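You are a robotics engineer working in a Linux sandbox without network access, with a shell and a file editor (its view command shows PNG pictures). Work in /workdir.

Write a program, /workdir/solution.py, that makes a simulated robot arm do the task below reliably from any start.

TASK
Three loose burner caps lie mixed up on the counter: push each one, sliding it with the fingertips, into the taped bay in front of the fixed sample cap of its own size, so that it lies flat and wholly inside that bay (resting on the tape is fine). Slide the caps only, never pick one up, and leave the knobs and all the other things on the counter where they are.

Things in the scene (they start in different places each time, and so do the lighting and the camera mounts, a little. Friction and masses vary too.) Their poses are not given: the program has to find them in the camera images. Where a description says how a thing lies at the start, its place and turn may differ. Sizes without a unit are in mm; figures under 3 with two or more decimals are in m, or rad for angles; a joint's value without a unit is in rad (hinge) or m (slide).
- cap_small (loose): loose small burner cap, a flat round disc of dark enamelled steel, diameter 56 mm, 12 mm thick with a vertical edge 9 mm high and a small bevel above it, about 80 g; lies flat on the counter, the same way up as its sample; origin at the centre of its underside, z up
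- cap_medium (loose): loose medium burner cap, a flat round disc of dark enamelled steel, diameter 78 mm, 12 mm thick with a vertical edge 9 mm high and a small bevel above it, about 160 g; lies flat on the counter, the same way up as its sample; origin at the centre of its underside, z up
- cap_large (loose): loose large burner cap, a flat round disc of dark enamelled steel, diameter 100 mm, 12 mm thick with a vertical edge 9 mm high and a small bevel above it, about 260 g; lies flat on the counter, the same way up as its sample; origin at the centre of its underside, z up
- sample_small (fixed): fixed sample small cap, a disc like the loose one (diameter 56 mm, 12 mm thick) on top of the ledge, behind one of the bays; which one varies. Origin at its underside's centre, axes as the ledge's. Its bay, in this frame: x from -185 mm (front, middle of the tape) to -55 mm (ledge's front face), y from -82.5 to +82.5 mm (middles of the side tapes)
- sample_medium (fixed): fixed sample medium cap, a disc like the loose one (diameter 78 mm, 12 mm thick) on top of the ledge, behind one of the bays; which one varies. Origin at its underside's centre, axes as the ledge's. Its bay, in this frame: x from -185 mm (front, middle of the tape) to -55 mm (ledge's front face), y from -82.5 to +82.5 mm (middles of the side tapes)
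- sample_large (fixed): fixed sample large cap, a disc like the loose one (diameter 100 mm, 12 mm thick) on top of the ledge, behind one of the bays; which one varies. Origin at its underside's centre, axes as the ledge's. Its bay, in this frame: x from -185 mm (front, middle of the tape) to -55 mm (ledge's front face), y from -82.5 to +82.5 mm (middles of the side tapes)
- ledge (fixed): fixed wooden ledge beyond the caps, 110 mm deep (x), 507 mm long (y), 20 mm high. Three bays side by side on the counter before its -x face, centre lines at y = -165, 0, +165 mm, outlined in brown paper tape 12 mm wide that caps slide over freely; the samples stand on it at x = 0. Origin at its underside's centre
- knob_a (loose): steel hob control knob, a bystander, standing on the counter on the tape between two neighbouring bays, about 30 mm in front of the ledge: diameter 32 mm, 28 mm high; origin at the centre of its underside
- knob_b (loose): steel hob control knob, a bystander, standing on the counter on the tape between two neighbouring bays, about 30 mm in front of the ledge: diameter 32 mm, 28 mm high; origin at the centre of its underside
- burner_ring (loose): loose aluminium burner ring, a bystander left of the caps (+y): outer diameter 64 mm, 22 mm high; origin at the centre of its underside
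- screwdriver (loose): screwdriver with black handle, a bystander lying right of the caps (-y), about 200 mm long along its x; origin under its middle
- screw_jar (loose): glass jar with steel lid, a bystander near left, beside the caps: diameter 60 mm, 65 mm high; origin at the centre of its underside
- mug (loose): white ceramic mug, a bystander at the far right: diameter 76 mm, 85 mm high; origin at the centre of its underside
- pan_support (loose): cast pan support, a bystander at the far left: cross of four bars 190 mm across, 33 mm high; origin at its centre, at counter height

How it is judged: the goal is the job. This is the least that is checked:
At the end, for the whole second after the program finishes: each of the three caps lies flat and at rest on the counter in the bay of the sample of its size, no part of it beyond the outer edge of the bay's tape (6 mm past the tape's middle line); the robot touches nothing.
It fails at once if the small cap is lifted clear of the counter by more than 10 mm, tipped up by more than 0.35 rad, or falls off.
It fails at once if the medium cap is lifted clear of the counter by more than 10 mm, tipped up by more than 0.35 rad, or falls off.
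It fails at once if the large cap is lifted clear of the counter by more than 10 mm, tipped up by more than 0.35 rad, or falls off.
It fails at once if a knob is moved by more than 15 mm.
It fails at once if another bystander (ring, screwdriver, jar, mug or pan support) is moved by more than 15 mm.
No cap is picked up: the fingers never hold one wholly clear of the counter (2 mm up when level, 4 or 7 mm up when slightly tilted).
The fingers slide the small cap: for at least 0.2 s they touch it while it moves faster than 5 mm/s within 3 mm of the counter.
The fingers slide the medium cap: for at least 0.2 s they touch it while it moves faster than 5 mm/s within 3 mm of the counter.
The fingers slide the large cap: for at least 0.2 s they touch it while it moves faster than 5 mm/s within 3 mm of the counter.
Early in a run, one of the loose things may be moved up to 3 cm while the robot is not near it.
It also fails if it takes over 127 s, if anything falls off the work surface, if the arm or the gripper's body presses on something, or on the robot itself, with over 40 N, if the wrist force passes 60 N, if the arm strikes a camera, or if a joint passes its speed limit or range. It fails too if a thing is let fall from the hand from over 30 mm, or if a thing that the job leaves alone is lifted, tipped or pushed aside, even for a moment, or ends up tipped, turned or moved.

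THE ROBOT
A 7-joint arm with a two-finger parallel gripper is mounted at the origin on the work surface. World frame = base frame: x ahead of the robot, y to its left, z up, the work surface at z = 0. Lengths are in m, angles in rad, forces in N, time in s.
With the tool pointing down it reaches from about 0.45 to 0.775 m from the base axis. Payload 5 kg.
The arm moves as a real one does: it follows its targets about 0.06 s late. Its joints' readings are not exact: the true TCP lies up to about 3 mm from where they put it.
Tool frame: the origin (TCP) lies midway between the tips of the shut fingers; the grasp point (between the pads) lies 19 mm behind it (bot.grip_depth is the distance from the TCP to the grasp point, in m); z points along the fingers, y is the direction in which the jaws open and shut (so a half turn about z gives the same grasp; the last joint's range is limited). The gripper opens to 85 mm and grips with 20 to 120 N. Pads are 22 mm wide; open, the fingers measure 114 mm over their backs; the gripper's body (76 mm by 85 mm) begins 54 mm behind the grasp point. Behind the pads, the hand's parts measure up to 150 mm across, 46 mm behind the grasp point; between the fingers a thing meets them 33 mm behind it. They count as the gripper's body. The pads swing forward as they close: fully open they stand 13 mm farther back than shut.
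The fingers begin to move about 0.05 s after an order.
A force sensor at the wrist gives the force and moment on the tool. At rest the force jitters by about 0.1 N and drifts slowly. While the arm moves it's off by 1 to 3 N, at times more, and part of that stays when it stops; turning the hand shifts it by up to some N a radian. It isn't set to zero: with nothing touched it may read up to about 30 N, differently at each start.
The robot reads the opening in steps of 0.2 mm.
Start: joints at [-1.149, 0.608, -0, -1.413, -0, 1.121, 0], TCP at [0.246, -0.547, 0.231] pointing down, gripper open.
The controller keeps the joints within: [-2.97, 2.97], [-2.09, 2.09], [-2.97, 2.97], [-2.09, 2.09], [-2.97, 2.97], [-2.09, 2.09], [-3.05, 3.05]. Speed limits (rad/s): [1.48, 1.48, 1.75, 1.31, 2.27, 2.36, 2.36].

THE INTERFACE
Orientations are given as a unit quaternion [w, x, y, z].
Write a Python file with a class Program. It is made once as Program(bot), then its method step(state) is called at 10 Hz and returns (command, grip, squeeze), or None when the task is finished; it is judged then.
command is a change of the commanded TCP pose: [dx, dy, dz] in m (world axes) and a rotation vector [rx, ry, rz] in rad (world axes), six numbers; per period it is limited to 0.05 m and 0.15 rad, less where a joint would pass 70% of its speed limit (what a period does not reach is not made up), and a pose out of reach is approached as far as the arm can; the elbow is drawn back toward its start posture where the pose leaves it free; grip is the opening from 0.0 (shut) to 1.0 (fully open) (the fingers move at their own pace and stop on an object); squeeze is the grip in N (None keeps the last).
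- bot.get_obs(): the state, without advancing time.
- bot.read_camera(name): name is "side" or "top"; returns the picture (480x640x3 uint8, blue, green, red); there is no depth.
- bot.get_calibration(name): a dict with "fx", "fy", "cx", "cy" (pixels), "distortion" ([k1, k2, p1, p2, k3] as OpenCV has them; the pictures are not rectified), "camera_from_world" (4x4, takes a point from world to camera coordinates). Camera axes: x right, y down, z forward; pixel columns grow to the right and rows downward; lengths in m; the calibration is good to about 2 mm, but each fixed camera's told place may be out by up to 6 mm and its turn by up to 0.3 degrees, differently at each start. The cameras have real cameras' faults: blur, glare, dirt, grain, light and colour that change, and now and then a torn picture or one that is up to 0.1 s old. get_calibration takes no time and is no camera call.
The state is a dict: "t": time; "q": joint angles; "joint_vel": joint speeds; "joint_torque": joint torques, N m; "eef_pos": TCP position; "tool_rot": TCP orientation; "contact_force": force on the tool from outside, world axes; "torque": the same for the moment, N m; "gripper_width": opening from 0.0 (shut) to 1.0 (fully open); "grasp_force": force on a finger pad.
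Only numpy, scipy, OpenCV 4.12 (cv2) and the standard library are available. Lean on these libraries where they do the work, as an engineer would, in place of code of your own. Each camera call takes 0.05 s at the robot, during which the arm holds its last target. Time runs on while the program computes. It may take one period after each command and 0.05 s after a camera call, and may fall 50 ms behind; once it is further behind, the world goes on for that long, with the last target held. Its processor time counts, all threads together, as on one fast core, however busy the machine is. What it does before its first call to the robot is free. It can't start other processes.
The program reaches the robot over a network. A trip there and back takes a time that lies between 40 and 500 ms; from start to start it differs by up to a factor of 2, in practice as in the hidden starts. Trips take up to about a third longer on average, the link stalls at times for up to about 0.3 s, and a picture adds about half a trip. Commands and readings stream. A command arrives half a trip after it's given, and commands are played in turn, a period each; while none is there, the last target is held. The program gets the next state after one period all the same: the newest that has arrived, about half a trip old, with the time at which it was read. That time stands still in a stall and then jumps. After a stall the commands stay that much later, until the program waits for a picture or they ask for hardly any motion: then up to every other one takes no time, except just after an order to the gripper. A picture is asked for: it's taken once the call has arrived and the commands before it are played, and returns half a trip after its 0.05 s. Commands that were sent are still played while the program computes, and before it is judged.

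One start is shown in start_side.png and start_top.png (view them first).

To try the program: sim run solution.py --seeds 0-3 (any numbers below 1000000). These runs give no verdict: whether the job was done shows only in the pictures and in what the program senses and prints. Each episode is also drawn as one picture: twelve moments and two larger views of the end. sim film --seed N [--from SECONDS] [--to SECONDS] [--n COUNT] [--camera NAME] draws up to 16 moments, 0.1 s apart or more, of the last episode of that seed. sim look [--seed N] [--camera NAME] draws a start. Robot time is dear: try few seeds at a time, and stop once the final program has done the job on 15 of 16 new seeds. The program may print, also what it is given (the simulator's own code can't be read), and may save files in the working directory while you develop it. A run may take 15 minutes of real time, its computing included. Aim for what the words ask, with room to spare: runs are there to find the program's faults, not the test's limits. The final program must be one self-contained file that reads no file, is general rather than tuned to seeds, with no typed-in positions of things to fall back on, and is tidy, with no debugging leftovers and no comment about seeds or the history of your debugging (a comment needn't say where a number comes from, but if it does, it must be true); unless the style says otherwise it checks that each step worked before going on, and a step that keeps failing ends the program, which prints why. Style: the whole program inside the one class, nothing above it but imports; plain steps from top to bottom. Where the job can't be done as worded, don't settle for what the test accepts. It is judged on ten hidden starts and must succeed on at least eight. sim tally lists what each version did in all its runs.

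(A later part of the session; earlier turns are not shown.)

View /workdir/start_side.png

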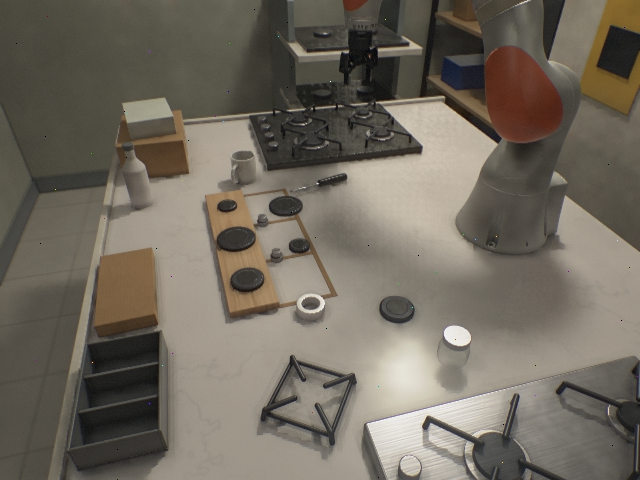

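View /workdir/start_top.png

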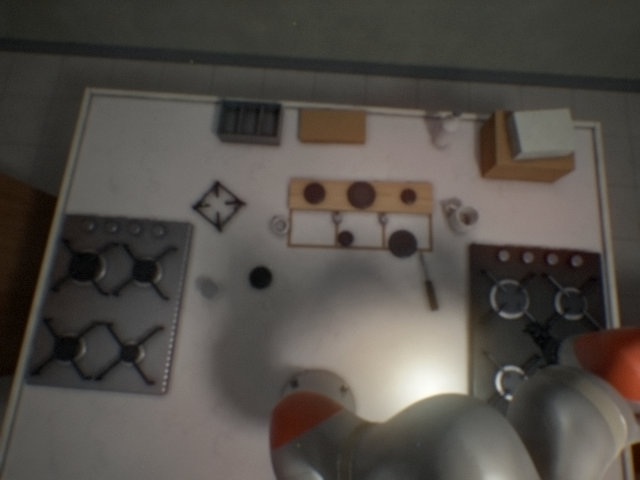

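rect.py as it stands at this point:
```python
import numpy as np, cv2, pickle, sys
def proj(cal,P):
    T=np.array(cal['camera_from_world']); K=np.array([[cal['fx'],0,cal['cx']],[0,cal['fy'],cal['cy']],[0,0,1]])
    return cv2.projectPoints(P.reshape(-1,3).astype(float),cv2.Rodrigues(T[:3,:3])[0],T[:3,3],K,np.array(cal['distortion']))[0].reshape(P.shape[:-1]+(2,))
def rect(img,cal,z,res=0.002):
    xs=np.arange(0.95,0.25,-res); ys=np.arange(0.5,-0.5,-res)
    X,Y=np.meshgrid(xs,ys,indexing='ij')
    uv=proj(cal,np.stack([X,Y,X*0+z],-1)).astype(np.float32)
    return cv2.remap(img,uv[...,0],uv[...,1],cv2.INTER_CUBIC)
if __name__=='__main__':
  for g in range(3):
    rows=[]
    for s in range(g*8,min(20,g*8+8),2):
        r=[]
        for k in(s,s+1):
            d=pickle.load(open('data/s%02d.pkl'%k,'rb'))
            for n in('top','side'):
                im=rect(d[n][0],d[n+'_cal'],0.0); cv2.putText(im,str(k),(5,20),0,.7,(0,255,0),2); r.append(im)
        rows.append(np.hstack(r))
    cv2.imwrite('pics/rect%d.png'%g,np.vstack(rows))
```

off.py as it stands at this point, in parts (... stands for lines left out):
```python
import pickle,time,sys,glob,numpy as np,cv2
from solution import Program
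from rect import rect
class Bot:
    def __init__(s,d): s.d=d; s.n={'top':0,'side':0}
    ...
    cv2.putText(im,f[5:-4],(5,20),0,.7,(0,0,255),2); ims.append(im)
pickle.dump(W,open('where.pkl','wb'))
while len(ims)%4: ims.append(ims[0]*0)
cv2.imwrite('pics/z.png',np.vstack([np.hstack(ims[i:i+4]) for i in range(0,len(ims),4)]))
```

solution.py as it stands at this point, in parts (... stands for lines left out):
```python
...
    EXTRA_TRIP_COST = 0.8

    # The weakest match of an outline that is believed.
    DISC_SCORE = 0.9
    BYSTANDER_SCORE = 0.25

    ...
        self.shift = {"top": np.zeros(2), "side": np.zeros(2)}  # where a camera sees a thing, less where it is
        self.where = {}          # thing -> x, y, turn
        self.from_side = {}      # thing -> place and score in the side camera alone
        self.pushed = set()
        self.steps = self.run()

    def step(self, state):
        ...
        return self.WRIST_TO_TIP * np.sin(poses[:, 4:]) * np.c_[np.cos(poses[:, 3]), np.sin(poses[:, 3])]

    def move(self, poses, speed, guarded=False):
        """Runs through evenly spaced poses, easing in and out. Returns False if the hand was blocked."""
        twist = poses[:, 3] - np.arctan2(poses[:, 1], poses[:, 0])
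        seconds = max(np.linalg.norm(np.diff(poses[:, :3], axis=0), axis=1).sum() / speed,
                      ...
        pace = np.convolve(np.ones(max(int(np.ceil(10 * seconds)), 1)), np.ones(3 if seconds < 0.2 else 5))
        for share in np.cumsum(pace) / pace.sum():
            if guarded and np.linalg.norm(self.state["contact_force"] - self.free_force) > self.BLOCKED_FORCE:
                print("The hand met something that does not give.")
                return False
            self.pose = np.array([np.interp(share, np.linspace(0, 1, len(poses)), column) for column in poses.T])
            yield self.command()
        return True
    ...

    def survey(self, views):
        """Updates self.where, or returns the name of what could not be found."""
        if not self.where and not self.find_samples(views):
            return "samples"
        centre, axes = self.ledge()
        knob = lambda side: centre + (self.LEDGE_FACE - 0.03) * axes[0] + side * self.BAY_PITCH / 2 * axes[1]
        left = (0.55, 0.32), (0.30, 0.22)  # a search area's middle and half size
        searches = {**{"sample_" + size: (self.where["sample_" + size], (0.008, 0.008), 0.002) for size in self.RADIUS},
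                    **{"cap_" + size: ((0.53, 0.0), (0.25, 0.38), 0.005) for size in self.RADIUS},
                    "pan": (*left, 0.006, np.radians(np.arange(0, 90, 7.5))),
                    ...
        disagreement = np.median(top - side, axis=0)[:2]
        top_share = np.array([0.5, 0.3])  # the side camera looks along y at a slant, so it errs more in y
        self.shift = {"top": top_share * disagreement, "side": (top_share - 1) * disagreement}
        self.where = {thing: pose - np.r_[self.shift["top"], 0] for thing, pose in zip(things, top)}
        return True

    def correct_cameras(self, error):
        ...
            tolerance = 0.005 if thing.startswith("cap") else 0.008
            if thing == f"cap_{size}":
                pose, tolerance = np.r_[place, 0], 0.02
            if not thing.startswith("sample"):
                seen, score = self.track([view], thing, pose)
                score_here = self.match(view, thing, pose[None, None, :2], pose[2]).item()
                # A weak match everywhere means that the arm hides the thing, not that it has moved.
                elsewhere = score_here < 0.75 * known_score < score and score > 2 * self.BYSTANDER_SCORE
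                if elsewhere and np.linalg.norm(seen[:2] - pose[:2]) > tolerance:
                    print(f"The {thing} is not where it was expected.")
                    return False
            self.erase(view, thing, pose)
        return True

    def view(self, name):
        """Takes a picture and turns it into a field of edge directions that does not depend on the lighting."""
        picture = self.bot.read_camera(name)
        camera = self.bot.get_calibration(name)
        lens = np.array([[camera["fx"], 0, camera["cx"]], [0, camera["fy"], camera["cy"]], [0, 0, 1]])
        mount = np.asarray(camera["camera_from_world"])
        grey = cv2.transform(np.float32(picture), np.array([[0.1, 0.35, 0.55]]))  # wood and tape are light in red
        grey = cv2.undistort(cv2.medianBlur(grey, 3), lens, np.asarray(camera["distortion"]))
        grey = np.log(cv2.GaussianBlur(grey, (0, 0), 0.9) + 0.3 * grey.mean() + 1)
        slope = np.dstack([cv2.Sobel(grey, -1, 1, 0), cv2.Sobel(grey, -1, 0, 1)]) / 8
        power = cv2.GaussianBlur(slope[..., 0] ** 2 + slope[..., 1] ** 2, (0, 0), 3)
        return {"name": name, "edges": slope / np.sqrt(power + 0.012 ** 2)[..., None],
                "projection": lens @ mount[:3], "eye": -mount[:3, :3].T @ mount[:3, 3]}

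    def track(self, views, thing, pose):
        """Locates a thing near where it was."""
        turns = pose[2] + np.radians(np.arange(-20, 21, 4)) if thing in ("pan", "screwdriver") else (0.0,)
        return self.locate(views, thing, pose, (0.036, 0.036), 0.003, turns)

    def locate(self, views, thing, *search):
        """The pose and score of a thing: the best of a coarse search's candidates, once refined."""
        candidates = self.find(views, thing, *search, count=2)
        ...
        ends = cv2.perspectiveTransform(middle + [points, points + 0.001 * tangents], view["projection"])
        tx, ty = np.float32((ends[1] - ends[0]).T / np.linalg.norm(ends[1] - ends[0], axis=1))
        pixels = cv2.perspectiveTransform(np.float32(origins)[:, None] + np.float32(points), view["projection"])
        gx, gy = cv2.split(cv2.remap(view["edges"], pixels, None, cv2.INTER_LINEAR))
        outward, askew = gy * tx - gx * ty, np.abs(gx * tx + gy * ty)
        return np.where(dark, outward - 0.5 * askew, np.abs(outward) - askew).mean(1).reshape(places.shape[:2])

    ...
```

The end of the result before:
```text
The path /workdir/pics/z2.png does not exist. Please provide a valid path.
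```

```bash
cd /workdir; python3 - <<'E'
import pickle,numpy as np,cv2,glob
from solution import Program
exec(open('off.py').read().split('px=')[0].split('from rect import rect')[1])
bad=[]
for f in sorted(glob.glob('data/[st]*.pkl')):
    d=pickle.load(open(f,'rb')); p=Program(Bot(d))
    V=[p.view('top'),p.view('side')]
    ok=p.find_samples(V)
    sc=[[round(float(p.refine(vv,k,q)[1]),2) for vv in(V,V[:1],V[1:])] for k,q in p.where.items()]
    m=p.survey(V)
    if m or np.min(sc)<1.15: print(f,m,sc,np.round(p.shift['top']-p.shift['side'],3))
    if m: bad.append(np.hstack([d['top'][0],d['side'][0],d['side'][1]]))
cv2.imwrite('pics/z.png',np.vstack(bad))
E
```

View /workdir/pics/z.png

```text
data/s07.pkl None [[1.36, 1.13, 1.58], [1.51, 1.41, 1.61], [1.51, 1.4, 1.63]] [-0.005 -0.003]
data/s12.pkl None [[1.09, 1.34, 0.85], [1.17, 1.39, 0.96], [1.28, 1.39, 1.19]] [-0.003  0.004]
data/s16.pkl None [[1.16, 1.36, 1.0], [1.44, 1.44, 1.43], [1.48, 1.46, 1.51]] [-0.008  0.003]
data/t21.pkl sample_large [[0.41, 0.45, 0.39], [1.47, 1.38, 1.56], [1.43, 1.37, 1.5]] [ 0.011 -0.003]
data/t23.pkl None [[1.44, 1.3, 1.59], [1.46, 1.33, 1.59], [1.19, 0.97, 1.55]] [-0.001 -0.004]
data/t27.pkl None [[1.29, 1.06, 1.51], [1.45, 1.43, 1.48], [1.44, 1.39, 1.5]] [ 0.008 -0.007]
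data/t36.pkl None [[1.33, 1.09, 1.58], [1.36, 1.09, 1.63], [1.42, 1.27, 1.58]] [-0.001  0.002]
data/t39.pkl None [[1.46, 1.38, 1.53], [1.28, 0.92, 1.65], [1.51, 1.43, 1.59]] [-0.004  0.002]
data/t53.pkl None [[0.96, 1.32, 0.61], [1.05, 1.41, 0.71], [1.33, 1.38, 1.29]] [-0.001  0.006]
```

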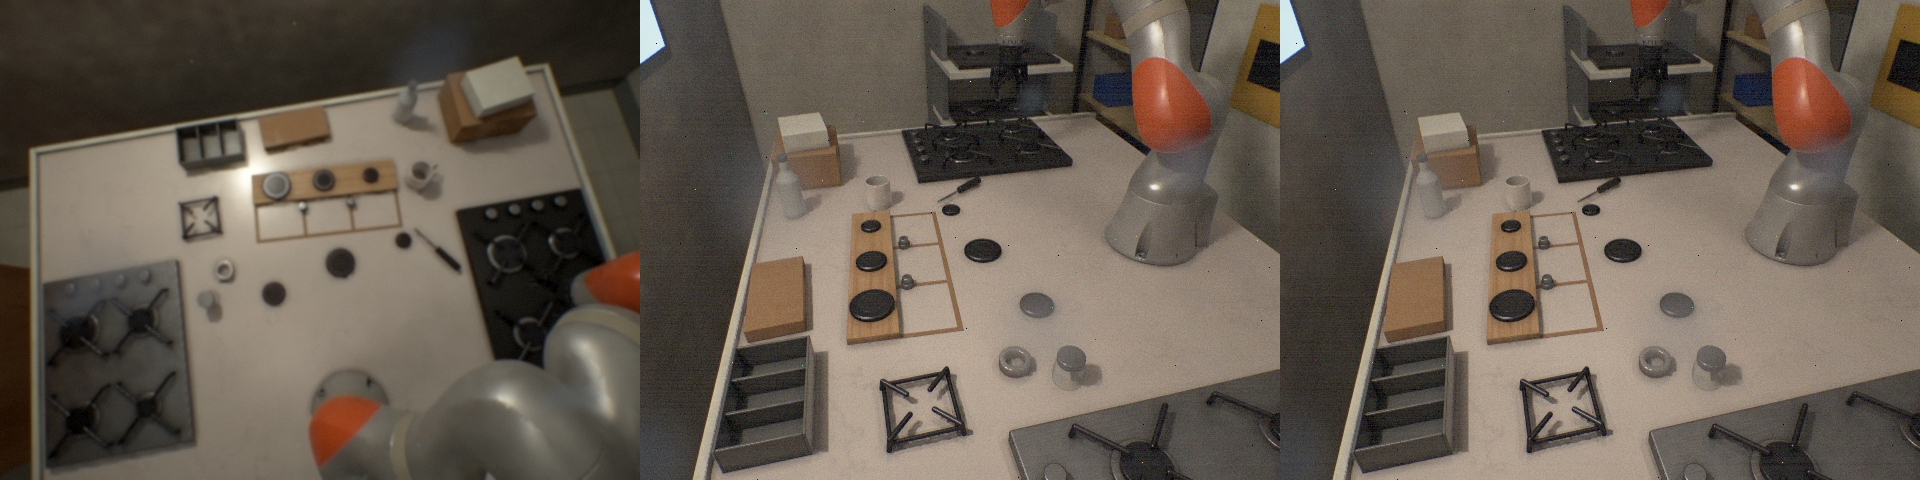

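```bash
cd /workdir; cat > ed.py <<'E'
class Ed:
    def __init__(s,f='solution.py'): s.f=f; s.s=open(f).read()
    def __call__(s,a,b):
        assert s.s.count(a)==1,(s.s.count(a),a)
        s.s=s.s.replace(a,b); open(s.f,'w').write(s.s)
E
python3 - <<'E'
from ed import Ed
rep=Ed()
a=rep.s[rep.s.index('    def view(self'):rep.s.index('    def track(')]
rep(a,'''    def view(self, name):
        """Takes a picture and turns it into fields of edge directions that depend little on the lighting."""
        picture = self.bot.read_camera(name)
        camera = self.bot.get_calibration(name)
        lens = np.array([[camera["fx"], 0, camera["cx"]], [0, camera["fy"], camera["cy"]], [0, 0, 1]])
        mount = np.asarray(camera["camera_from_world"])
        picture = cv2.undistort(np.float32(cv2.medianBlur(picture, 3)), lens, np.asarray(camera["distortion"]))

        def edges(blue, green, red):
            grey = np.maximum(cv2.transform(picture, np.array([[blue, green, red]])), 0)
            grey = np.log(cv2.GaussianBlur(grey, (0, 0), 0.9) + 0.3 * grey.mean() + 1)
            slope = np.dstack([cv2.Sobel(grey, -1, 1, 0), cv2.Sobel(grey, -1, 0, 1)]) / 8
            power = cv2.GaussianBlur(slope[..., 0] ** 2 + slope[..., 1] ** 2, (0, 0), 3)
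            return slope / np.sqrt(power + 0.012 ** 2)[..., None]

        # Glare can make a sample as light as the wood it stands on, but not as orange.
        return {"name": name, "edges": edges(0.1, 0.35, 0.55), "wood_edges": edges(-0.65, 0.0, 1.0),
                "projection": lens @ mount[:3], "eye": -mount[:3, :3].T @ mount[:3, 3]}

''')
rep('''        gx, gy = cv2.split(cv2.remap(view["edges"], pixels, None, cv2.INTER_LINEAR))
''','''        edges = view["wood_edges" if thing.startswith("sample") else "edges"]
        gx, gy = cv2.split(cv2.remap(edges, pixels, None, cv2.INTER_LINEAR))
''')
rep('''        self.where = {thing: pose - np.r_[self.shift["top"], 0] for thing, pose in zip(things, top)}
''','''        self.where = {thing: pose for thing, (pose, _) in zip(things, row)}
''')
rep('(self.where["sample_" + size], (0.008, 0.008), 0.002)','(self.where["sample_" + size], (0.014, 0.014), 0.002)')
rep('if not self.where and not self.find_samples(views):','if not self.from_side and not self.find_samples(views):')
rep('DISC_SCORE = 0.9','DISC_SCORE = 0.8')
rep('''            if not thing.startswith("sample"):
                seen, score''','''            if not thing.startswith("sample") and thing not in self.doubted:
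                seen, score''')
rep('''                    print(f"The {thing} is not where it was expected.")
''','''                    print(f"The {thing} is not where it was expected.")
                    if not thing.startswith("cap"):
                        self.doubted.add(thing)
''')
rep('''        self.pushed = set()
''','''        self.doubted = set()     # bystanders that have stopped a push once; the arm's shadow can fool that check
        self.pushed = set()      # sizes of the caps slid so far
''')
rep('''        """Runs through evenly spaced poses, easing in and out. Returns False if the hand was blocked."""''',
'''        """Runs through evenly spaced poses, easing in and out. A blocked hand goes back and returns False."""''')
rep('''                print("The hand met something that does not give.")
''','''                print("The hand met something that does not give.")
                yield from self.move(poses[int(share * (len(poses) - 1))::-1], speed)
''')
E
python3 - <<'E'
import pickle,numpy as np,cv2,glob
from solution import Program
exec(open('off.py').read().split('px=')[0].split('from rect import rect')[1])
A=[]
for f in sorted(glob.glob('data/[st]*.pkl')):
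    d=pickle.load(open(f,'rb')); p=Program(Bot(d))
    V=[p.view('top'),p.view('side')]
    m=p.survey(V);V=[p.view('top'),p.view('side')]
    r={k:[p.refine(vv,k,q) for vv in(V,V[:1],V[1:])] for k,q in p.where.items()}
    sc=np.array([[x[1] for x in v] for v in r.values()])
    dd=np.array([(v[1][0]-v[2][0])[:2] for v in r.values()])
    S=sorted([p.where['sample_'+s][:2] for s in p.RADIUS],key=lambda a:a[1])
    A.append(np.r_[np.linalg.norm(S[2]-S[0])*1e3,np.linalg.norm(S[1]-np.mean(S,0))*1500,dd[3:6].mean(0)*1e3,sc[:3].min(0),sc[3:6].min(0),sc[6:,0]])
    if m: print(f,m)
A=np.array(A);np.set_printoptions(precision=2,suppress=True,linewidth=200)
print(list(r)[6:]);print(A.mean(0));print(A.std(0));print(A.min(0));print(A.max(0))
E
OPENBLAS_NUM_THREADS=1 python3 off.py 'data/t*.pkl' | cut -c1-330; python3 -c "
import cv2
a=cv2.imread('pics/z.png');cv2.imwrite('pics/z1.png',a[:1750]);cv2.imwrite('pics/z2.png',a[1750:])"
```

```text
['pan', 'screwdriver', 'ring', 'jar', 'mug', 'knob_a', 'knob_b']
[330.54   0.54  -0.46   0.13   1.33   1.22   1.45   1.39   1.31   1.5    0.83   0.96   0.77   0.81   0.65   0.64   0.62]
[1.57 0.37 1.69 1.53 0.05 0.06 0.06 0.07 0.05 0.11 0.06 0.08 0.09 0.12 0.1  0.1  0.1 ]
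[326.34   0.    -5.    -3.33   1.22   1.07   1.26   1.06   1.2    0.82   0.66   0.77   0.52   0.49   0.47   0.37   0.43]
[333.49   1.12   2.33   3.     1.45   1.34   1.56   1.5    1.42   1.62   0.96   1.13   0.99   1.02   0.89   0.84   0.86]
data/t20.pkl {'top': 2, 'side': 3} 0.71 0.22 0.07 True maxchange 1.4 pan 0.91 screwd 0.84 ring 1.21 jar 0.98 mug 0.76 knob_a 0.71 knob_b 0.74
     knobs [[-3.0, 0.0], [-3.0, 3.0]] sd [ 0.463 -0.372  0.262]
      | s 1/1 len 0.17 cl 41,100 lean 21 m 40 (0.10s) | m 1/1 len 0.23 cl 31,99 lean 0 m 29 (0.06s) | l 3/3 len 0.67 cl 11,51 lean 81 m 12 (0.02s)
data/t21.pkl {'top': 2, 'side': 3} 0.68 0.21 0.06 True maxchange 2.2 pan 0.95 screwd 0.92 ring 0.94 jar 1.04 mug 0.70 knob_a 0.81 knob_b 0.93
     knobs [[1.0, 2.0], [-1.0, -2.0]] sd [ 0.414 -0.403  0.62 ]
      | m 1/1 len 0.32 cl 34,36 lean 0 m 29 (0.16s) | s 1/1 len 0.14 cl 12,98 lean 0 m 40 (0.10s) | l 2/2 len 0.29 cl 43,63 lean 0 m 18 (0.05s)
data/t22.pkl {'top': 2, 'side': 3} 0.68 0.21 0.06 True maxchange 1.4 pan 1.06 screwd 0.95 ring 0.95 jar 1.15 mug 0.53 knob_a 0.88 knob_b 0.88
     knobs [[-2.0, -2.0], [-1.0, 3.0]] sd [ 0.404 -0.394  0.227]
      | s 1/1 len 0.15 cl 37,51 lean 0 m 40 (0.12s) | m 1/1 len 0.12 cl 32,58 lean 0 m 29 (0.07s) | l 3/3 len 0.58 cl 37,59 lean 0 m 18 (0.04s)
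data/t23.pkl {'top': 2, 'side': 3} 0.70 0.21 0.07 True maxchange 0.0 pan 0.93 screwd 1.04 ring 0.97 jar 1.21 mug 0.85 knob_a 0.82 knob_b 0.86
     knobs [[3.0, 1.0], [-4.0, 1.0]] sd [ 0.425 -0.375  0.131]
      | l 1/1 len 0.12 cl 42,194 lean 0 m -357 (0.08s) | s 2/2 len 0.25 cl 40,62 lean 0 m 40 (0.08s) | m 1/3 len 0.04 cl 26,329 lean 27 m -154 (0.05s) | m 2/2 len 0.26 cl 34,98 lean 21 m 29 (0.05s) | l 3/3 len 0.47 cl 16,37 lean 46 m 18 (0.02s)
data/t24.pkl {'top': 2, 'side': 3} 0.71 0.22 0.06 True maxchange 1.0 pan 1.09 screwd 1.11 ring 0.79 jar 1.01 mug 0.59 knob_a 1.08 knob_b 1.06
     knobs [[-2.0, 3.0], [-1.0, -1.0]] sd [ 0.418 -0.349  6.187]
      | s 1/1 len 0.10 cl 36,57 lean 0 m 40 (0.11s) | m 2/2 len 0.43 cl 36,48 lean 34 m 29 (0.08s) | l 3/3 len 0.45 cl 32,40 lean 13 m 18 (0.04s)
data/t25.pkl {'top': 2, 'side': 3} 0.67 0.21 0.06 True maxchange 1.0 pan 1.03 screwd 0.77 ring 1.04 jar 1.20 mug 0.78 knob_a 0.84 knob_b 0.86
     knobs [[0.0, 3.0], [-4.0, -0.0]] sd [ 0.399 -0.354  0.524]
      | m 1/3 len 0.11 cl 4,104 lean 0 m -16 (0.12s) | m 2/2 len 0.08 cl 30,64 lean 0 m 29 (0.12s) | l 1/1 len 0.07 cl 41,32 lean 0 m -226 (0.08s) | s 1/1 len 0.14 cl 46,57 lean 0 m 40 (0.08s) | l 2/2 len 0.36 cl 32,31 lean 0 m 18 (0.04s)
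data/t26.pkl {'top': 2, 'side': 3} 0.67 0.21 0.06 True maxchange 2.0 pan 0.86 screwd 1.00 ring 0.88 jar 1.01 mug 0.91 knob_a 0.93 knob_b 0.88
     knobs [[-4.0, 1.0], [1.0, -2.0]] sd [ 0.397 -0.349  0.358]
      | s 1/1 len 0.27 cl 25,74 lean 0 m 40 (0.10s) | m 1/1 len 0.21 cl 31,23 lean 39 m 29 (0.07s) | l 1/4 len 0.06 cl 38,57 lean 0 m -291 (0.03s) | l 3/3 len 0.47 cl 36,44 lean 48 m 18 (0.03s)
data/t27.pkl {'top': 2, 'side': 3} 0.67 0.22 0.07 True maxchange 2.0 pan 1.12 screwd 1.06 ring 0.94 jar 1.23 mug 0.73 knob_a 0.75 knob_b 0.59
     knobs [[-3.0, 3.0], [4.0, 3.0]] sd [ 0.409 -0.347  0.323]
      | s 2/2 len 0.08 cl 35,43 lean 0 m 40 (0.10s) | m 3/3 len 0.38 cl 30,23 lean 0 m 29 (0.06s) | l 2/2 len 0.34 cl 39,53 lean 0 m 18 (0.03s)
data/t28.pkl {'top': 2, 'side': 3} 0.74 0.23 0.07 True maxchange 0.0 pan 1.01 screwd 0.91 ring 0.95 jar 1.21 mug 0.74 knob_a 0.71 knob_b 0.75
     knobs [[2.0, -2.0], [-4.0, 5.0]] sd [ 0.42  -0.391  0.41 ]
      | s 1/1 len 0.08 cl 48,84 lean 0 m 40 (0.18s) | m 1/1 len 0.18 cl 34,25 lean 0 m 29 (0.12s) | l 1/1 len 0.22 cl 19,78 lean 32 m 18 (0.05s)
data/t29.pkl {'top': 2, 'side': 3} 0.67 0.21 0.07 True maxchange 1.4 pan 1.15 screwd 1.03 ring 0.93 jar 1.06 mug 0.58 knob_a 0.90 knob_b 0.95
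     knobs [[3.0, -3.0], [-2.0, -2.0]] sd [ 0.407 -0.374  0.017]
      | s 1/1 len 0.19 cl 44,164 lean 0 m 40 (0.11s) | l 2/2 len 0.14 cl 35,62 lean 0 m 18 (0.07s) | m 1/2 len 0.07 cl 26,77 lean 0 m -238 (0.04s) | m 1/1 len 0.35 cl 31,42 lean 0 m 29 (0.04s)
data/t30.pkl {'top': 2, 'side': 3} 0.67 0.22 0.07 True maxchange 2.8 pan 0.93 screwd 0.81 ring 0.97 jar 1.12 mug 0.69 knob_a 0.93 knob_b 0.76
     knobs [[-1.0, -2.0], [-4.0, -2.0]] sd [ 0.421 -0.391  0.576]
      | s 2/2 len 0.26 cl 36,58 lean 0 m 40 (0.13s) | l 1/1 len 0.32 cl 28,35 lean 0 m 18 (0.08s) | m 2/2 len 0.41 cl 33,66 lean 0 m 29 (0.04s)
data/t31.pkl {'top': 2, 'side': 3} 0.68 0.21 0.06 True maxchange 6.3 pan 0.99 screwd 0.84 ring 1.01 jar 0.89 mug 0.61 knob_a 0.58 knob_b 0.81
     knobs [[-2.0, -0.0], [-4.0, 1.0]] sd [ 0.419 -0.36   0.541]
      | s 2/2 len 0.36 cl 29,32 lean 34 m 40 (0.16s) | l 1/1 len 0.11 cl 62,38 lean 0 m -226 (0.10s) | m 1/1 len 0.26 cl 33,44 lean 0 m 29 (0.09s) | l 1/1 len 0.37 cl 27,41 lean 73 m 17 (0.04s)
data/t32.pkl {'top': 2, 'side': 3} 0.68 0.21 0.06 True maxchange 1.0 pan 1.10 screwd 1.07 ring 0.91 jar 1.15 mug 0.54 knob_a 1.06 knob_b 1.03
     knobs [[-5.0, 3.0], [-4.0, -3.0]] sd [ 0.435 -0.361  0.34 ]
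      | s 2/2 len 0.30 cl 34,41 lean 0 m 40 (0.11s) | m 2/2 len 0.42 cl 43,93 lean 0 m 29 (0.07s) | l 2/2 len 0.40 cl 25,83 lean 3 m 18 (0.03s)
data/t33.pkl {'top': 2, 'side': 3} 0.65 0.21 0.07 True maxchange 0.0 pan 0.92 screwd 1.00 ring 1.01 jar 1.12 mug 0.64 knob_a 0.97 knob_b 0.95
     knobs [[-1.0, -3.0], [-3.0, 3.0]] sd [ 0.372 -0.375  0.017]
      | m 1/1 len 0.17 cl 37,66 lean 42 m 29 (0.11s) | s 1/1 len 0.21 cl 48,35 lean 39 m 40 (0.07s) | l 1/1 len 0.14 cl 21,75 lean 26 m 18 (0.03s)
data/t34.pkl {'top': 2, 'side': 3} 0.67 0.22 0.07 True maxchange 2.8 pan 1.00 screwd 0.89 ring 0.88 jar 1.11 mug 0.77 knob_a 0.84 knob_b 0.90
     knobs [[-0.0, 2.0], [-1.0, -4.0]] sd [ 0.418 -0.365  0.314]
      | m 1/1 len 0.19 cl 30,93 lean 0 m 29 (0.09s) | l 2/3 len 0.37 cl 30,39 lean 0 m -99 (0.06s) | s 1/1 len 0.12 cl 37,99 lean 0 m 40 (0.06s) | l 1/1 len 0.12 cl 22,70 lean 0 m 18 (0.03s)
data/t35.pkl {'top': 2, 'side': 3} 0.72 0.22 0.07 True maxchange 2.0 pan 1.02 screwd 1.02 ring 0.88 jar 1.03 mug 0.95 knob_a 0.95 knob_b 0.88
     knobs [[-3.0, 2.0], [10.0, -1.0]] sd [ 0.362 -0.389  0.654]
      | l 1/1 len 0.08 cl 46,46 lean 0 m -129 (0.09s) | s 1/1 len 0.26 cl 43,40 lean 29 m 40 (0.09s) | m 2/2 len 0.14 cl 22,21 lean 0 m -347 (0.06s) | l 1/1 len 0.21 cl 30,48 lean 88 m 18 (0.06s) | m 2/2 len 0.47 cl 40,53 lean 20 m 29 (0.03s)
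data/t36.pkl {'top': 2, 'side': 3} 0.67 0.21 0.07 True maxchange 1.0 pan 0.97 screwd 1.17 ring 1.01 jar 1.20 mug 0.85 knob_a 0.77 knob_b 0.82
     knobs [[1.0, -2.0], [-2.0, -2.0]] sd [ 0.386 -0.361  0.079]
      | s 1/1 len 0.17 cl 37,43 lean 0 m 40 (0.16s) | m 1/1 len 0.10 cl 35,51 lean 0 m 29 (0.10s) | l 1/1 len 0.10 cl 47,98 lean 0 m 18 (0.05s)
data/t37.pkl {'top': 2, 'side': 3} 0.71 0.22 0.07 True maxchange 2.0 pan 0.96 screwd 1.11 ring 0.96 jar 1.09 mug 0.49 knob_a 0.95 knob_b 1.00
     knobs [[3.0, -0.0], [-5.0, 3.0]] sd [ 0.379 -0.375  6.152]
      | s 1/1 len 0.15 cl 50,42 lean 23 m 40 (0.12s) | m 1/1 len 0.12 cl 25,252 lean 0 m 29 (0.07s) | l 2/3 len 0.28 cl 38,55 lean 0 m -99 (0.03s) | l 1/1 len 0.13 cl 20,64 lean 7 m 18 (0.03s)
data/t38.pkl {'top': 2, 'side': 3} 0.69 0.21 0.06 True maxchange 0.0 pan 1.09 screwd 1.03 ring 0.97 jar 1.18 mug 0.86 knob_a 0.84 knob_b 0.72
     knobs [[-4.0, -3.0], [0.0, -1.0]] sd [ 0.4   -0.36   0.148]
      | m 2/2 len 0.25 cl 31,28 lean 0 m 29 (0.11s) | s 1/1 len 0.12 cl 32,84 lean 0 m 40 (0.07s) | l 1/3 len 0.04 cl 37,226 lean 14 m -122 (0.03s) | l 2/2 len 0.20 cl 19,87 lean 0 m 18 (0.03s)
data/t39.pkl {'top': 2, 'side': 3} 0.71 0.21 0.06 True maxchange 1.0 pan 0.95 screwd 0.98 ring 0.95 jar 1.13 mug 0.86 knob_a 0.68 knob_b 0.71
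     knobs [[-3.0, -1.0], [-3.0, -3.0]] sd [ 0.39  -0.366  0.34 ]
      | m 2/2 len 0.24 cl 32,54 lean 0 m 29 (0.11s) | s 1/1 len 0.23 cl 34,24 lean 18 m 40 (0.08s) | l 2/2 len 0.28 cl 44,57 lean 0 m 18 (0.04s)
data/t40.pkl {'top': 2, 'side': 3} 0.62 0.20 0.06 True maxchange 2.0 pan 1.03 screwd 1.12 ring 1.01 jar 1.03 mug 0.60 knob_a 1.07 knob_b 0.99
     knobs [[-0.0, -0.0], [-3.0, 1.0]] sd [ 0.425 -0.358  0.297]
      | s 1/1 len 0.11 cl 44,26 lean 0 m 40 (0.11s) | m 1/1 len 0.13 cl 34,66 lean 0 m 29 (0.07s) | l 1/2 len 0.16 cl 14,120 lean 0 m -129 (0.03s) | l 1/1 len 0.16 cl 45,98 lean 22 m 18 (0.03s)
data/t41.pkl {'top': 2, 'side': 3} 0.66 0.22 0.07 True maxchange 2.0 pan 1.01 screwd 1.19 ring 1.04 jar 1.19 mug 0.92 knob_a 1.06 knob_b 0.85
     knobs [[-5.0, 3.0], [1.0, -2.0]] sd [ 0.388 -0.363  6.24 ]
      | s 1/1 len 0.15 cl 48,31 lean 0 m 40 (0.17s) | m 2/2 len 0.44 cl 31,34 lean 0 m 29 (0.10s) | l 2/2 len 0.39 cl 42,71 lean 0 m 17 (0.05s)
data/t42.pkl {'top': 2, 'side': 3} 0.66 0.21 0.07 True maxchange 19.3 pan 1.03 screwd 0.89 ring 1.00 jar 1.21 mug 0.79 knob_a 0.78 knob_b 0.25
     knobs [[-3.0, -1.0], [-24.0, 8.0]] sd [ 0.407 -0.391  0.375]
      | s 1/1 len 0.14 cl 48,215 lean 0 m 40 (0.11s) | l 1/1 len 0.16 cl 44,54 lean 41 m 18 (0.07s) | m 2/3 len 0.33 cl 28,59 lean 0 m -88 (0.03s) | m 1/1 len 0.13 cl 21,72 lean 0 m 29 (0.04s)
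data/t43.pkl {'top': 2, 'side': 3} 0.69 0.22 0.07 True maxchange 1.0 pan 0.92 screwd 1.14 ring 0.95 jar 1.08 mug 0.64 knob_a 1.01 knob_b 0.96
     knobs [[1.0, -4.0], [3.0, -3.0]] sd [ 0.378 -0.34   0.445]
      | s 2/2 len 0.29 cl 51,35 lean 23 m 40 (0.13s) | l 2/2 len 0.18 cl 25,108 lean 0 m 18 (0.08s) | m 2/2 len 0.39 cl 32,37 lean 5 m 29 (0.04s)
data/t44.pkl {'top': 2, 'side': 3} 0.67 0.21 0.07 True maxchange 1.0 pan 1.07 screwd 1.05 ring 0.91 jar 1.16 mug 0.54 knob_a 1.10 knob_b 0.99
     knobs [[-2.0, 1.0], [2.0, -2.0]] sd [ 0.414 -0.365  0.201]
      | s 1/1 len 0.21 cl 32,80 lean 0 m 40 (0.10s) | m 1/1 len 0.06 cl 25,197 lean 0 m 29 (0.06s) | l 2/2 len 0.46 cl 25,63 lean 19 m 18 (0.03s)
data/t45.pkl {'top': 2, 'side': 3} 0.71 0.22 0.07 True maxchange 1.0 pan 1.02 screwd 0.91 ring 0.62 jar 1.01 mug 0.64 knob_a 0.96 knob_b 0.92
     knobs [[-4.0, 3.0], [-4.0, -2.0]] sd [ 0.405 -0.389  0.192]
      | s 1/1 len 0.14 cl 35,50 lean 0 m 40 (0.18s) | l 1/1 len 0.21 cl 25,88 lean 20 m 18 (0.11s) | m 2/2 len 0.47 cl 43,60 lean 0 m 29 (0.06s)
data/t46.pkl {'top': 2, 'side': 3} 0.70 0.22 0.07 True maxchange 1.0 pan 1.06 screwd 1.14 ring 0.79 jar 0.88 mug 0.96 knob_a 0.92 knob_b 0.93
     knobs [[8.0, 1.0], [1.0, -4.0]] sd [ 0.358 -0.363  6.152]
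      | m 2/2 len 0.27 cl 25,41 lean 48 m 29 (0.10s) | l 1/1 len 0.20 cl 26,63 lean 0 m 18 (0.07s) | s 1/4 len 0.11 cl 7,120 lean 41 m -402 (0.04s) | s 2/3 len 0.46 cl 30,53 lean 0 m -77 (0.04s) | s 1/1 len 0.12 cl 44,75 lean 0 m 40 (0.04s)
data/t47.pkl {'top': 2, 'side': 3} 0.69 0.22 0.07 True maxchange 2.2 pan 0.97 screwd 1.12 ring 0.96 jar 0.94 mug 0.78 knob_a 0.93 knob_b 0.84
     knobs [[-0.0, 4.0], [2.0, 3.0]] sd [ 0.425 -0.314  6.344]
      | s 1/1 len 0.21 cl 36,63 lean 11 m 40 (0.13s) | l 1/1 len 0.21 cl 38,261 lean 65 m 18 (0.08s)no way into the bay without touching something else for: medium
data/t48.pkl {'top': 2, 'side': 3} 0.67 0.21 0.07 True maxchange 1.0 pan 1.09 screwd 1.04 ring 0.88 jar 1.07 mug 0.51 knob_a 1.13 knob_b 1.05
     knobs [[-1.0, -0.0], [-4.0, -1.0]] sd [ 0.432 -0.37   0.052]
      | l 3/3 len 0.23 cl 31,42 lean 0 m -358 (0.11s) | m 2/2 len 0.26 cl 33,59 lean 0 m 29 (0.11s) | l 3/3 len 0.48 cl 31,45 lean 0 m 18 (0.07s) | s 2/2 len 0.43 cl 32,38 lean 0 m 40 (0.04s)
data/t49.pkl {'top': 2, 'side': 3} 0.66 0.21 0.07 True maxchange 1.0 pan 1.02 screwd 1.00 ring 0.85 jar 1.05 mug 0.67 knob_a 0.81 knob_b 0.81
     knobs [[-0.0, -4.0], [2.0, 4.0]] sd [ 0.401 -0.405  0.297]
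      | s 1/1 len 0.21 cl 49,154 lean 0 m 40 (0.11s) | l 2/2 len 0.41 cl 21,35 lean 0 m 18 (0.07s) | m 2/2 len 0.27 cl 40,54 lean 56 m 29 (0.04s)
data/t50.pkl {'top': 2, 'side': 3} 0.69 0.21 0.07 True maxchange 2.0 pan 0.92 screwd 0.77 ring 1.15 jar 0.77 mug 0.69 knob_a 0.90 knob_b 0.59
     knobs [[-4.0, 0.0], [-3.0, 1.0]] sd [ 0.368 -0.397  0.166]
      | l 1/1 len 0.16 cl 28,54 lean 0 m -324 (0.10s) | m 2/2 len 0.28 cl 34,45 lean 60 m 29 (0.10s) | s 2/2 len 0.26 cl 19,93 lean 0 m 40 (0.07s) | l 2/2 len 0.45 cl 35,49 lean 11 m 18 (0.03s)
data/t51.pkl {'top': 2, 'side': 3} 0.67 0.21 0.07 True maxchange 1.4 pan 0.95 screwd 1.09 ring 0.96 jar 1.08 mug 0.44 knob_a 1.01 knob_b 0.99
     knobs [[1.0, 3.0], [-2.0, -0.0]] sd [ 0.421 -0.323  0.096]
      | s 1/1 len 0.23 cl 46,47 lean 40 m 40 (0.12s) | l 2/2 len 0.40 cl 23,44 lean 29 m 18 (0.08s) | m 3/4 len 0.53 cl 10,54 lean 68 m -58 (0.04s) | m 1/1 len 0.09 cl 36,86 lean 0 m 29 (0.04s)
data/t52.pkl {'top': 2, 'side': 3} 0.66 0.21 0.07 True maxchange 1.0 pan 0.81 screwd 0.79 ring 1.17 jar 1.12 mug 0.61 knob_a 0.75 knob_b 0.66
     knobs [[-4.0, -1.0], [1.0, 17.0]] sd [ 0.361 -0.398  0.358]
      | s 2/2 len 0.31 cl 31,36 lean 0 m 40 (0.09s) | l 1/1 len 0.20 cl 14,99 lean 67 m 13 (0.05s) | m 2/2 len 0.38 cl 37,39 lean 11 m 29 (0.03s)
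data/t53.pkl {'top': 2, 'side': 3} 0.67 0.21 0.07 True maxchange 2.0 pan 0.95 screwd 0.95 ring 1.05 jar 1.18 mug 0.61 knob_a 0.71 knob_b 0.56
     knobs [[4.0, -0.0], [2.0, 1.0]] sd [ 0.383 -0.328  0.07 ]
      | s 1/1 len 0.09 cl 40,57 lean 0 m 40 (0.07s) | m 2/2 len 0.15 cl 20,25 lean 0 m 29 (0.04s) | l 1/2 len 0.10 cl 63,25 lean 0 m -99 (0.02s) | l 1/1 len 0.15 cl 24,38 lean 79 m 18 (0.02s)
data/t54.pkl {'top': 2, 'side': 3} 0.66 0.21 0.07 True maxchange 1.4 pan 1.08 screwd 0.96 ring 0.91 jar 0.90 mug 0.67 knob_a 0.95 knob_b 0.90
     knobs [[1.0, -2.0], [-3.0, -5.0]] sd [ 0.4   -0.407  0.262]
      | m 1/1 len 0.16 cl 44,73 lean 0 m 29 (0.10s) | s 2/2 len 0.21 cl 32,29 lean 0 m 40 (0.06s) | l 2/2 len 0.29 cl 36,34 lean 49 m 18 (0.03s)
data/t55.pkl {'top': 2, 'side': 3} 0.68 0.21 0.07 True maxchange 1.0 pan 0.99 screwd 1.05 ring 0.92 jar 1.12 mug 0.71 knob_a 1.00 knob_b 0.98
     knobs [[-1.0, -0.0], [-4.0, -1.0]] sd [ 0.423 -0.4    0.637]
      | s 1/1 len 0.21 cl 46,75 lean 38 m 40 (0.13s) | m 2/2 len 0.35 cl 24,89 lean 0 m 29 (0.08s) | l 2/3 len 0.39 cl 31,59 lean 0 m -69 (0.04s) | l 1/1 len 0.09 cl 24,78 lean 0 m 18 (0.04s)
```

View /workdir/pics/z1.png

View /workdir/pics/z2.png

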